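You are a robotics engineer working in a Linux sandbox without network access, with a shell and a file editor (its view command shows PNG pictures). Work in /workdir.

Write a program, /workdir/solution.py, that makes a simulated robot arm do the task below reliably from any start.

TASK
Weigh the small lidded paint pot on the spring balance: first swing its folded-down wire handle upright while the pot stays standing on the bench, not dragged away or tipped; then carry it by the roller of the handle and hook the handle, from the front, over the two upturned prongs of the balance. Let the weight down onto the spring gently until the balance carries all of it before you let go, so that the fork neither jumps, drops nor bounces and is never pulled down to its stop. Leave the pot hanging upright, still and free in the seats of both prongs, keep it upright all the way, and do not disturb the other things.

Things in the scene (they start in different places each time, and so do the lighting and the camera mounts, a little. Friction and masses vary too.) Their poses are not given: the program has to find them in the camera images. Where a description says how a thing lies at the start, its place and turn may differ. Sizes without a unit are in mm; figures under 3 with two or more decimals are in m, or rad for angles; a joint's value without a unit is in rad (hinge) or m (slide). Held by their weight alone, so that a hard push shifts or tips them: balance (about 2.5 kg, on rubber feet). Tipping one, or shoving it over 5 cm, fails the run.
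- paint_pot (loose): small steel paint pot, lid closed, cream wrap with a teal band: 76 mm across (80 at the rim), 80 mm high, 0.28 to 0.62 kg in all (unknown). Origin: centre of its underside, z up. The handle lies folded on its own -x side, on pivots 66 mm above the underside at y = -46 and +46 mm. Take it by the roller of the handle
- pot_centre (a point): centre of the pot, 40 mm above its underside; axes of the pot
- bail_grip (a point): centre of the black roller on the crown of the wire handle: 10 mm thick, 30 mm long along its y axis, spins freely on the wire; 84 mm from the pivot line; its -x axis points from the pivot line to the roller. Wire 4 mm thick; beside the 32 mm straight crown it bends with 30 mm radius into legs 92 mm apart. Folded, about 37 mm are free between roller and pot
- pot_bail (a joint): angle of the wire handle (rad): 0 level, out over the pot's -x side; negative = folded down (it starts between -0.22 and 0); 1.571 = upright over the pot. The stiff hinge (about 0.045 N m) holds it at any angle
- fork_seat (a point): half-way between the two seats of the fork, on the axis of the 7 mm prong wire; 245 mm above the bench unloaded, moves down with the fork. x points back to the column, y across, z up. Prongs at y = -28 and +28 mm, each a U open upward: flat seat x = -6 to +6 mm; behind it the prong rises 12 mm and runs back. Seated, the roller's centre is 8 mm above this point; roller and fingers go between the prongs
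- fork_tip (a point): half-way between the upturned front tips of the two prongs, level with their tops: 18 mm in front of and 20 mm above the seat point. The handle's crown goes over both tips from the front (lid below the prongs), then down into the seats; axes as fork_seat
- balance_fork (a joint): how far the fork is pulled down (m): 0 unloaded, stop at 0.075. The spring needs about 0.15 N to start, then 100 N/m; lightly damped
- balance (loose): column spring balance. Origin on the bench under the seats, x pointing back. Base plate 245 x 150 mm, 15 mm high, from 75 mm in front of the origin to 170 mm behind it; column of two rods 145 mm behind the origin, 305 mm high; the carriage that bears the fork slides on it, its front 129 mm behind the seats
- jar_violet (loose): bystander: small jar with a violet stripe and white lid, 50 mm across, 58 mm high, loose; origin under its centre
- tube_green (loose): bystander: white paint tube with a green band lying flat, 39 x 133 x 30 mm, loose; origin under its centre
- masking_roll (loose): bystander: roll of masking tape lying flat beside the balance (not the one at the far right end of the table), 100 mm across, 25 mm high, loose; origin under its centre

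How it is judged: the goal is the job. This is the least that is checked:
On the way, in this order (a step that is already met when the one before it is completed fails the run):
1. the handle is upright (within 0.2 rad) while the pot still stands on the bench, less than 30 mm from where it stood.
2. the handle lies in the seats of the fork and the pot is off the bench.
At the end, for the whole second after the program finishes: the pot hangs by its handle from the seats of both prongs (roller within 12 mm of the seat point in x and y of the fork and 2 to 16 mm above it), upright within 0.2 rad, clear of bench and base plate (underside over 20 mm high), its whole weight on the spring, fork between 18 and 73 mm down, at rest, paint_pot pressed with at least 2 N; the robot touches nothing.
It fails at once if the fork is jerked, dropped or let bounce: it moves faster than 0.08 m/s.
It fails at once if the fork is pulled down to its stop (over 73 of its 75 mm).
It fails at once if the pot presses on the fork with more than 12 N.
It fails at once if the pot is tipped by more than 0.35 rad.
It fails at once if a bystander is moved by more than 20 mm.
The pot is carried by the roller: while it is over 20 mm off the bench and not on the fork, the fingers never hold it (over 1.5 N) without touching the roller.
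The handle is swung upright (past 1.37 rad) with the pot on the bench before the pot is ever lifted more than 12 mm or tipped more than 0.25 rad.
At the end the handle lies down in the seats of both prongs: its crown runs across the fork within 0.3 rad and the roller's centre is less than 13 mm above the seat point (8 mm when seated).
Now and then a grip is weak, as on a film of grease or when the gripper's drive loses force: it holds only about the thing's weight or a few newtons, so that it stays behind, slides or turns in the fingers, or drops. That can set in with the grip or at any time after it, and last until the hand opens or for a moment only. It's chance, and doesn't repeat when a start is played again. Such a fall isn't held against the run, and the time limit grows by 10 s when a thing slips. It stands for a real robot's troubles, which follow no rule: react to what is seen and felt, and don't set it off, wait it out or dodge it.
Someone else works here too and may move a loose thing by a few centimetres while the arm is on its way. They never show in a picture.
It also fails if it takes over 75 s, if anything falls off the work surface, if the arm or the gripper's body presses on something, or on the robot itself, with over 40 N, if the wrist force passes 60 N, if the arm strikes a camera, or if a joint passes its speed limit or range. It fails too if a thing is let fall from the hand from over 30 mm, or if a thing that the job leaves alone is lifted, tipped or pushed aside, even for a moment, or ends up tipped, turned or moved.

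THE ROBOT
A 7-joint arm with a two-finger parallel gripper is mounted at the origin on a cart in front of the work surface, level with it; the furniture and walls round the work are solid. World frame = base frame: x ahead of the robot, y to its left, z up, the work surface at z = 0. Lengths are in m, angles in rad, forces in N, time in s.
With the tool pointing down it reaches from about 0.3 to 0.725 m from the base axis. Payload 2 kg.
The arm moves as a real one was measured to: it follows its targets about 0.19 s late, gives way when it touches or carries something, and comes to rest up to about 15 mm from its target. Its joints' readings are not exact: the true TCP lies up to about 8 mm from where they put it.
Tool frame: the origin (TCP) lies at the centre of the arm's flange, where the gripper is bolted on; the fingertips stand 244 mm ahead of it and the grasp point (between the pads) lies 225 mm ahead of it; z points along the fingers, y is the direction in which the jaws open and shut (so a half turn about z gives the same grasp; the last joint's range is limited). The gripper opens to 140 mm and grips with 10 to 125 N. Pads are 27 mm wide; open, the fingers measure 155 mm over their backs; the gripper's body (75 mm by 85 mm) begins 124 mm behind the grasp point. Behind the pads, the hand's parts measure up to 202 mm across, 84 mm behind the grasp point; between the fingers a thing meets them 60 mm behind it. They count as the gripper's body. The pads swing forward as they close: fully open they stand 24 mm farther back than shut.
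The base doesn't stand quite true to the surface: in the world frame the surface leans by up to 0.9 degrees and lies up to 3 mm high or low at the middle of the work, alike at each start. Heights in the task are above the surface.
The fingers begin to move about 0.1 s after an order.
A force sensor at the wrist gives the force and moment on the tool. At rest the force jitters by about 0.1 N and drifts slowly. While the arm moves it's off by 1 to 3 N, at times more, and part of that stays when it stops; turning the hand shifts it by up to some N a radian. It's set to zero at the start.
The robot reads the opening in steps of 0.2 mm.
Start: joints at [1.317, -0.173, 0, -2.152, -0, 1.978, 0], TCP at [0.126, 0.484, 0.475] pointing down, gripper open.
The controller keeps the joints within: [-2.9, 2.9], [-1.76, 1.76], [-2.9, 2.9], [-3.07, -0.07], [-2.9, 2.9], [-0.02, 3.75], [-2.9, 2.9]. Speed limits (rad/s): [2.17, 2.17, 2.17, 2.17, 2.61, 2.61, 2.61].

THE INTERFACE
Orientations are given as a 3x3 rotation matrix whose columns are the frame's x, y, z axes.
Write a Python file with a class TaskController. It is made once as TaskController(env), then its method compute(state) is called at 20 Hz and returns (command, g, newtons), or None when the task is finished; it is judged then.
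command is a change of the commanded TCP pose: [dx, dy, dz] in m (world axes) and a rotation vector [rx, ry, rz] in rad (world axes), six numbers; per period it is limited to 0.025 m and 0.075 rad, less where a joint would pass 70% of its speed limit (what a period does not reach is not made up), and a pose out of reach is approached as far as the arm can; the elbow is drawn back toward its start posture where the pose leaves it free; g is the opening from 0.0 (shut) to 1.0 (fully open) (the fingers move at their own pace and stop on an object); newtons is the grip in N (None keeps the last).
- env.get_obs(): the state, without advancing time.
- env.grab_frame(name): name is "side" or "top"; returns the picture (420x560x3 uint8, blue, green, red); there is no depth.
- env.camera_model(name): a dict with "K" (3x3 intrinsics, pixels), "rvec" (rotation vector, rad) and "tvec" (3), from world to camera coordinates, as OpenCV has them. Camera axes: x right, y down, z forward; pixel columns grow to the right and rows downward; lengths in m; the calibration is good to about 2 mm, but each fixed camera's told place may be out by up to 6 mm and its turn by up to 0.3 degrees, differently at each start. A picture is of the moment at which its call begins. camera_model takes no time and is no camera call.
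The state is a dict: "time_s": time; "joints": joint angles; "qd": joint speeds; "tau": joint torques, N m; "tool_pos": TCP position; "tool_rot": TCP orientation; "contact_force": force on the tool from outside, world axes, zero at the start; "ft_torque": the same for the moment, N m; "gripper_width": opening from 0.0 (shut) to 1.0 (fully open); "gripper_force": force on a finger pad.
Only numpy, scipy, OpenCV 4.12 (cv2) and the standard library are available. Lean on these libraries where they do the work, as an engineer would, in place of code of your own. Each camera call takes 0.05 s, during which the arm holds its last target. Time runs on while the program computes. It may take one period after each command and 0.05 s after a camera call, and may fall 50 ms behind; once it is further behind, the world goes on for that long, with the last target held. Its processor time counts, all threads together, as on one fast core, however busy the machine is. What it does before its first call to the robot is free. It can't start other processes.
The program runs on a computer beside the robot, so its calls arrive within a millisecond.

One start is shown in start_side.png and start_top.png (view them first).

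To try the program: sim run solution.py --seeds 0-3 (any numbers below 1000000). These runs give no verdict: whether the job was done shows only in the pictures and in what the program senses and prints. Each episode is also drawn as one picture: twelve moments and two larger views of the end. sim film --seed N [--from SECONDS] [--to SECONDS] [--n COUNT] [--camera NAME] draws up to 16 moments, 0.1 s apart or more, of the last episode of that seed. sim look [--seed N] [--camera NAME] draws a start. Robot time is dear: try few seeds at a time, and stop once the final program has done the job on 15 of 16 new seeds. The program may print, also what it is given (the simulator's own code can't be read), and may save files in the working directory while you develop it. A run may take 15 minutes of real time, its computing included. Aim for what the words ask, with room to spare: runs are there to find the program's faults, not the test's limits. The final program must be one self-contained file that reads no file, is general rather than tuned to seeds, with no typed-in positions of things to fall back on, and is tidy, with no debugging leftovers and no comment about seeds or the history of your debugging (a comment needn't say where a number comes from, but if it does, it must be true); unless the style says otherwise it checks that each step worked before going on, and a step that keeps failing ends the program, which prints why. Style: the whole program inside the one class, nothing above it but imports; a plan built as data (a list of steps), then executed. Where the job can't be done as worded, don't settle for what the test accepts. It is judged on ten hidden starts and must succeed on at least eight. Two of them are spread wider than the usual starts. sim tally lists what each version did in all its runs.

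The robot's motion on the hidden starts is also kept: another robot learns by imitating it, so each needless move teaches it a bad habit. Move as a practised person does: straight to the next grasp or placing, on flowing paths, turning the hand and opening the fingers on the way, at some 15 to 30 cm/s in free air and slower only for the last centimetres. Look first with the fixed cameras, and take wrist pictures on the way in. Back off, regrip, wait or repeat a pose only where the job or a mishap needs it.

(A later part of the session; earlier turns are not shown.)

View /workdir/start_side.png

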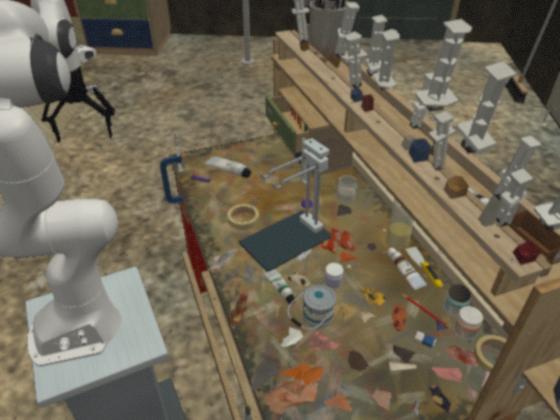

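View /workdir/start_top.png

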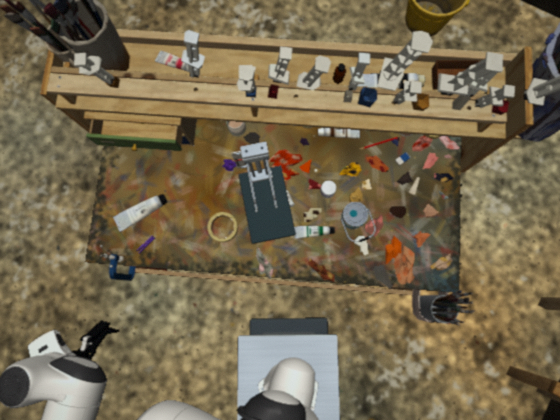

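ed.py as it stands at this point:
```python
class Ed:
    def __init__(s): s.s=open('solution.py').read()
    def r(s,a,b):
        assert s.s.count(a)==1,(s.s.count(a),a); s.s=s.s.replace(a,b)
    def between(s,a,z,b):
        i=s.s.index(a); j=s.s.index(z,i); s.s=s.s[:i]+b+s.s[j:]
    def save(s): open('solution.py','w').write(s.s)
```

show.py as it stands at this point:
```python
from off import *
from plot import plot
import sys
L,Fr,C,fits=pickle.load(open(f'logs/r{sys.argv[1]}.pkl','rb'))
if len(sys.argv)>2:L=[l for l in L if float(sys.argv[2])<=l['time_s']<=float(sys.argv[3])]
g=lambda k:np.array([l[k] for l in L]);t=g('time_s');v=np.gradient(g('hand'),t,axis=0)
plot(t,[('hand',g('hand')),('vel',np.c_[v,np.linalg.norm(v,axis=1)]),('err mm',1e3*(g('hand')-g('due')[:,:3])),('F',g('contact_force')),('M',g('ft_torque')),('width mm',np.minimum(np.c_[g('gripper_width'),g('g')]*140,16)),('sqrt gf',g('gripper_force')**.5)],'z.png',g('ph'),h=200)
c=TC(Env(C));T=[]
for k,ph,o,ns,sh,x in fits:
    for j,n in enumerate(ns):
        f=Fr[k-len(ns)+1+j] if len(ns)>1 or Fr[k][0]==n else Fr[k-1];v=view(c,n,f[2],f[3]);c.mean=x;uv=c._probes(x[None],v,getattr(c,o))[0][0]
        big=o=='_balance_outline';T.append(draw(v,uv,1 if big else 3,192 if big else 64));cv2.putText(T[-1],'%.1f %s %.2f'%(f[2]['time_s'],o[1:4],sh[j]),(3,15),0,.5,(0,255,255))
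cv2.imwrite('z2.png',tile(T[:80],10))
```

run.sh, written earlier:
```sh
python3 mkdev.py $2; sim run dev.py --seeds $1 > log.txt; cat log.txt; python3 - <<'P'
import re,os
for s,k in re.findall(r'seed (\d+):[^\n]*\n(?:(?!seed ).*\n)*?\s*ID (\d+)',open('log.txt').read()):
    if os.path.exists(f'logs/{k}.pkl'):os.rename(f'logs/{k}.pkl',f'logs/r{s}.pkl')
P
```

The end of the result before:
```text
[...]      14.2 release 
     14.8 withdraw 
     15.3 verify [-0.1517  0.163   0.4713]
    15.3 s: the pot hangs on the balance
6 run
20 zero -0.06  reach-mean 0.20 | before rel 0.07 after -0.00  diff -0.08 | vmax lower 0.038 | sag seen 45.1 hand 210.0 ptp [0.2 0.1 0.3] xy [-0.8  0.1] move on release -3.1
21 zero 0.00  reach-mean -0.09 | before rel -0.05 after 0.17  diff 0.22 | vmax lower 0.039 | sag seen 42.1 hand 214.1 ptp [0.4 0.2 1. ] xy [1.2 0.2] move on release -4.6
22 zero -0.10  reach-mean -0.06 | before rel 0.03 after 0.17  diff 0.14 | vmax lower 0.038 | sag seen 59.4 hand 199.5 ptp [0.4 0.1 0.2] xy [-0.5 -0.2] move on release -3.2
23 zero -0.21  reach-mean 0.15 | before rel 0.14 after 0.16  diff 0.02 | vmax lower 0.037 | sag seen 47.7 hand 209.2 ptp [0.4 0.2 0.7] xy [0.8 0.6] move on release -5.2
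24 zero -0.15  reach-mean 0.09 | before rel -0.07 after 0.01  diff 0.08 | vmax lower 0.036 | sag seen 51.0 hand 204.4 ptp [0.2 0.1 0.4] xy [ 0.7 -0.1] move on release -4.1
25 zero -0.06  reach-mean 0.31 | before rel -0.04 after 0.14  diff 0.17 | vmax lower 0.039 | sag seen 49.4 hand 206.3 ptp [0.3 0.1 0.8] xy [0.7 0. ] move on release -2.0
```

```bash
cd /workdir; python3 - <<'E'
from ed import Ed
e=Ed()
e.r("rest.append(self.hand[2] + force[2] / self.SPRING)","rest.append(self.hand[2] + (force[2] - self.DESCENT_OFFSET) / self.SPRING)")
e.r("    ARM_DELAY = 0.118\n","    ARM_DELAY = 0.118\n    DESCENT_OFFSET = 0.1  # what the unloaded force sensor typically reads after a slow descent\n")
e.save()
E
mk(){ cat > $1 <<E
    t0=None
    def tamper(s,r):
        if s.t0 is None and ($2): s.t0=s.now; print('  TAMPER',round(s.now,2),s.hand)
        if s.t0 is not None and s.now-s.t0<$3: return r[0],min(r[1]+.0115/.14,max(r[1],.0115/.14)),r[2]
        return r
E
}
mk tA.txt "s.ph=='carry' and np.linalg.norm(s.hand[:2]-s.pickup[:2])>.1" 0.3
mk tB.txt "s.ph=='carry' and np.linalg.norm(s._in_balance_frame(s.hand)[:2])<.058" 0.3
mk tC.txt "s.ph=='swing' and s.hand[2]>.10" 0.5
cat > tE.txt <<'E'
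    n=0
    def tamper(s,r):
        if s.n==0 and s.ph=='survey': s.n=1; s.keep=s.mean.copy(); s.d=np.array([.028,-.025,0,0,0,.2,0]); s.mean[s.POT]+=s.d; s._watch_approach=s.blind
        if s.n==1 and np.linalg.norm(s.hand-s._roller())<.15: s.n=2; del s._watch_approach
        if s.n==2 and s.ph=='swing': s.n=3; print('pot',s.mean[s.POT]); s.mean[s.BALANCE]+=[-.02,.03,0,0,0,-.08,0]; s._watch_balance=lambda v:None
        if s.n==3 and np.linalg.norm(s._in_balance_frame(s.hand)[:2])<.14: s.n=4; del s._watch_balance
        if s.n==4 and s.ph=='lower': s.n=5; print('bal',s.mean[s.BALANCE])
        return r
    def blind(s,v): s._watch_hand(v)
E
for p in "20 tA" "21 tB" "22 tC" "23 tE"; do set -- $p; sh run.sh $1 $2.txt; done
```

```text
seed 20: ran (16.11 s, 0.06 s of it while the program computed)
  peaks (forces smoothed over 0.04 s; joint_speed as a share of its limit): {'wrist_N': 6.14, 'joint_speed': 0.28}
  printed:
    ID 249290
     0.2 survey (array([ 0.4362, -0.2494, -0.    , -0.    , -0.    , -0.2171, -0.101 ]), array([0.5578, 0.1977, 0.2441]))
     4.4 reach 
     4.8 grip [ 0.0011  0.0035  0.     -0.    ]
     7.0 swing ('drag 0.0003', 'up 0.0009 lean 0.019')
      TAMPER 8.36 [ 0.4354 -0.1441  0.2699]
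     8.8 carry W 0.00 hold 0.0009
    8.8 s: carry failed: the roller slipped out of the fingers
     10.6 survey (array([ 0.4363, -0.2469, -0.    , -0.    , -0.    , -0.2188, -0.1007]), array([0.5587, 0.2004, 0.2431]))
    10.6 s: survey failed: no standing pot is to be seen
     12.3 survey (array([ 0.4363, -0.2469, -0.    , -0.    , -0.    , -0.2188, -0.1007]), array([0.5587, 0.2004, 0.2431]))
    12.3 s: survey failed: no standing pot is to be seen
     14.0 survey (array([ 0.4363, -0.2469, -0.    , -0.    , -0.    , -0.2188, -0.1007]), array([0.5587, 0.2004, 0.2431]))
    14.0 s: survey failed: no standing pot is to be seen
     14.8 survey (array([ 0.4363, -0.2469, -0.    , -0.    , -0.    , -0.2188, -0.1007]), array([0.5587, 0.2004, 0.2431]))
    14.8 s: survey failed: no standing pot is to be seen
    Giving up: survey keeps failing: no standing pot is to be seen
seed 20 drawn, picture: /workdir/pics/film_31_20.png
1 run
seed 21: ran (16.56 s, 0.06 s of it while the program computed)
  peaks (forces smoothed over 0.04 s; joint_speed as a share of its limit): {'wrist_N': 5.75, 'joint_speed': 0.28}
  printed:
    ID 922710
     0.2 survey (array([ 0.52  ,  0.1617, -0.    ,  0.    , -0.    , -0.233 , -0.0592]), array([ 0.5551, -0.1202, -0.196 ]))
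     3.2 reach 
     3.6 grip [-0.0004  0.0031  0.     -0.    ]
     5.7 swing ('drag 0.0012', 'up 0.0014 lean 0.010')
      TAMPER 8.16 [ 0.5009 -0.1102  0.2907]
     8.7 carry W 0.00 hold 0.0014
    8.7 s: carry failed: the roller slipped out of the fingers
     10.5 survey (array([ 0.5206,  0.1586, -0.    ,  0.    , -0.    , -0.2326, -0.0587]), array([ 0.5551, -0.1221, -0.1962]))
    10.5 s: survey failed: no standing pot is to be seen
     12.5 survey (array([ 0.5206,  0.1586, -0.    ,  0.    , -0.    , -0.2326, -0.0587]), array([ 0.5551, -0.1221, -0.1962]))
    12.5 s: survey failed: no standing pot is to be seen
     14.2 survey (array([ 0.5206,  0.1586, -0.    ,  0.    , -0.    , -0.2326, -0.0587]), array([ 0.5551, -0.1221, -0.1962]))
    14.2 s: survey failed: no standing pot is to be seen
     15.3 survey (array([ 0.5206,  0.1586, -0.    ,  0.    , -0.    , -0.2326, -0.0587]), array([ 0.5551, -0.1221, -0.1962]))
    15.3 s: survey failed: no standing pot is to be seen
    Giving up: survey keeps failing: no standing pot is to be seen
seed 21 drawn, picture: /workdir/pics/film_32_21.png
1 run
seed 22: ran (24.4 s, 0.05 s of it while the program computed)
  peaks (forces smoothed over 0.04 s; joint_speed as a share of its limit): {'wrist_N': 8.02, 'joint_speed': 0.34}
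  printed:
    ID 639184
     0.2 survey (array([ 0.5103, -0.1373, -0.    ,  0.    , -0.    ,  0.1934, -0.2016]), array([ 0.5099,  0.1692, -0.0485]))
     4.2 reach 
     4.5 grip [ 0.0009 -0.0023  0.     -0.    ]
      TAMPER 5.55 [ 0.4392 -0.1524  0.1022]
     5.7 swing ('drag 0.0000', 'up -0.0023 lean -0.955')
    5.7 s: swing failed: the grip is weak
     6.9 survey (array([ 0.5134, -0.1382, -0.    , -0.    , -0.0001,  0.2207,  0.7078]), array([ 0.5133,  0.1694, -0.049 ]))
     12.1 reach 
     12.4 grip [ 0.0001  0.0026  0.     -0.    ]
     13.9 swing ('drag 0.0067', 'up 0.0065 lean 0.003')
     17.5 carry W 6.22 hold 0.0065
     20.6 lower ('W 5.52 seat -0.0017', array([-0.0002, -0.007 ,  0.1908]), array([ 0.2041, -0.4972,  0.0307]))
     21.9 release 
     22.6 withdraw 
     23.1 verify [-0.2431 -0.0995  0.5455]
    23.1 s: the pot hangs on the balance
seed 22 drawn, picture: /workdir/pics/film_33_22.png
1 run
seed 23: ran (21.39 s, 0.29 s of it while the program computed)
  peaks (forces smoothed over 0.04 s; joint_speed as a share of its limit): {'wrist_N': 30.64, 'joint_speed': 0.32}
  printed:
    ID 272087
     0.2 survey (array([ 0.5159,  0.145 , -0.    , -0.0001, -0.    ,  0.0058, -0.1002]), array([ 0.4936, -0.1167, -0.1468]))
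     2.8 reach 
    2.8 s: reach failed: the hand ran into something
     4.0 survey (array([ 0.52  ,  0.1442, -0.0001, -0.0001, -0.    ,  0.006 , -0.1004]), array([ 0.4976, -0.1176, -0.1471]))
    4.0 s: survey failed: no standing pot is to be seen
     6.2 survey (array([ 0.4922,  0.1691, -0.0017, -0.0109, -0.0007, -0.192 , -0.0931]), array([ 0.4976, -0.1177, -0.1472]))
     8.6 reach 
     9.0 grip [-0.0003  0.003   0.     -0.    ]
    pot [ 0.4926  0.169  -0.002  -0.0113 -0.0014 -0.1921 -0.0929]
     11.2 swing ('drag 0.0004', 'up 0.0005 lean 0.014')
     15.0 carry W 4.48 hold 0.0005
    bal [ 0.4981 -0.1166  0.     -0.0005 -0.0005 -0.146   0.    ]
     17.6 lower ('W 4.38 seat -0.0023', array([-0.0004,  0.0001,  0.2079]), array([ 0.14  , -0.0376,  0.0035]))
     18.9 release 
     19.6 withdraw 
     20.1 verify [0.0417 0.1449 0.4334]
    20.1 s: the pot hangs on the balance
seed 23 drawn, picture: /workdir/pics/film_34_23.png
1 run
```

View /workdir/pics/film_31_20.png

View /workdir/pics/film_32_21.png

```bash
cd /workdir; for s in 20 21 22 23; do cp logs/r$s.pkl logs/rT$s.pkl; done; python3 show.py 23; cp z2.png a.png; python3 show.py 22; cp z2.png b.png; cp z.png c.png
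```

View /workdir/a.png

View /workdir/b.png

View /workdir/c.png

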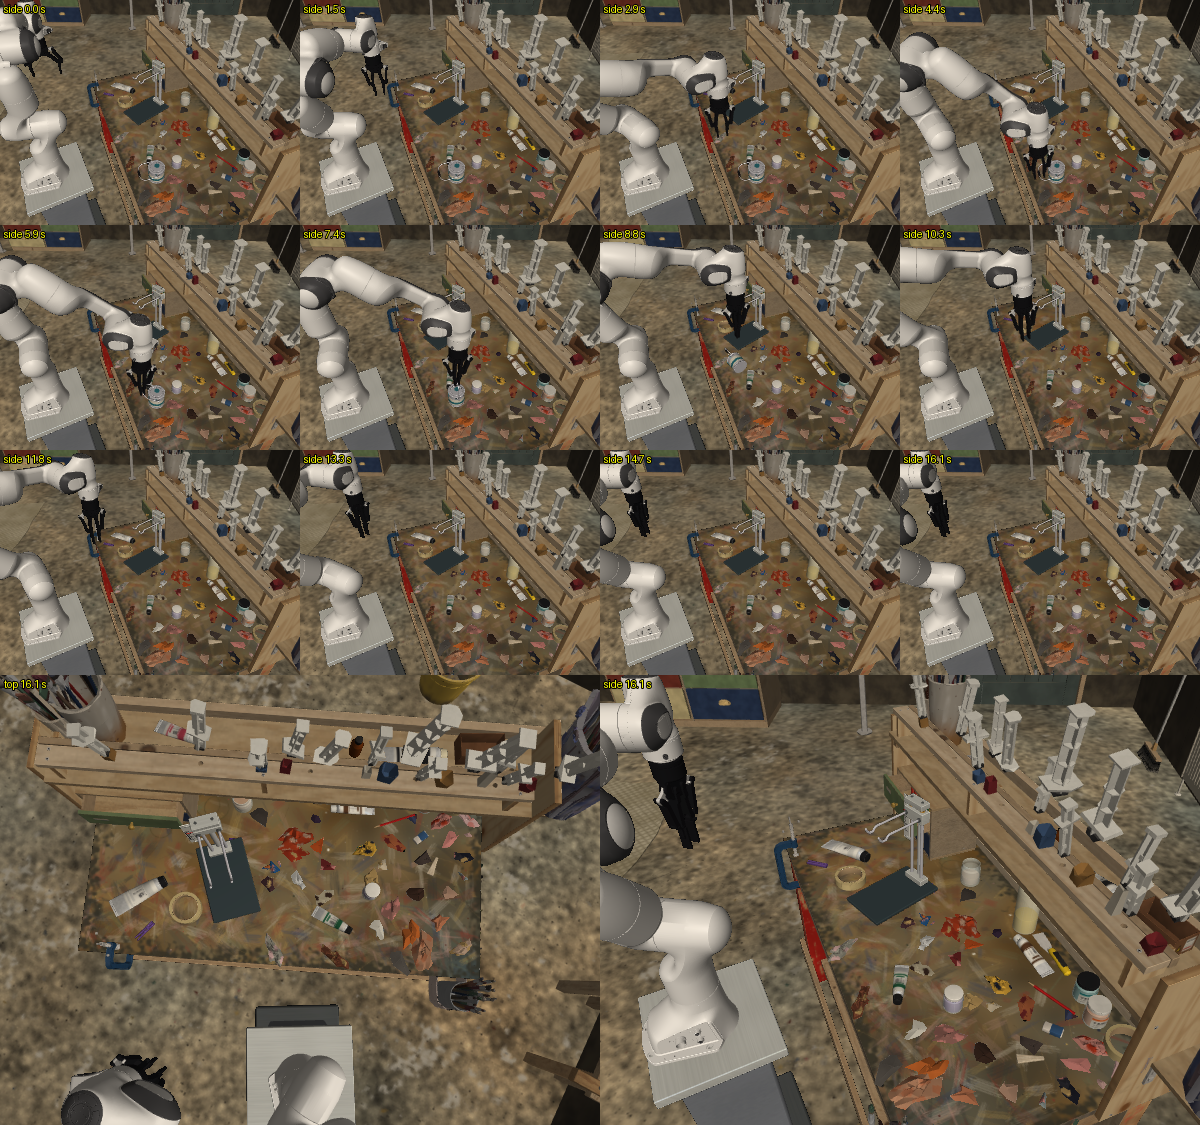

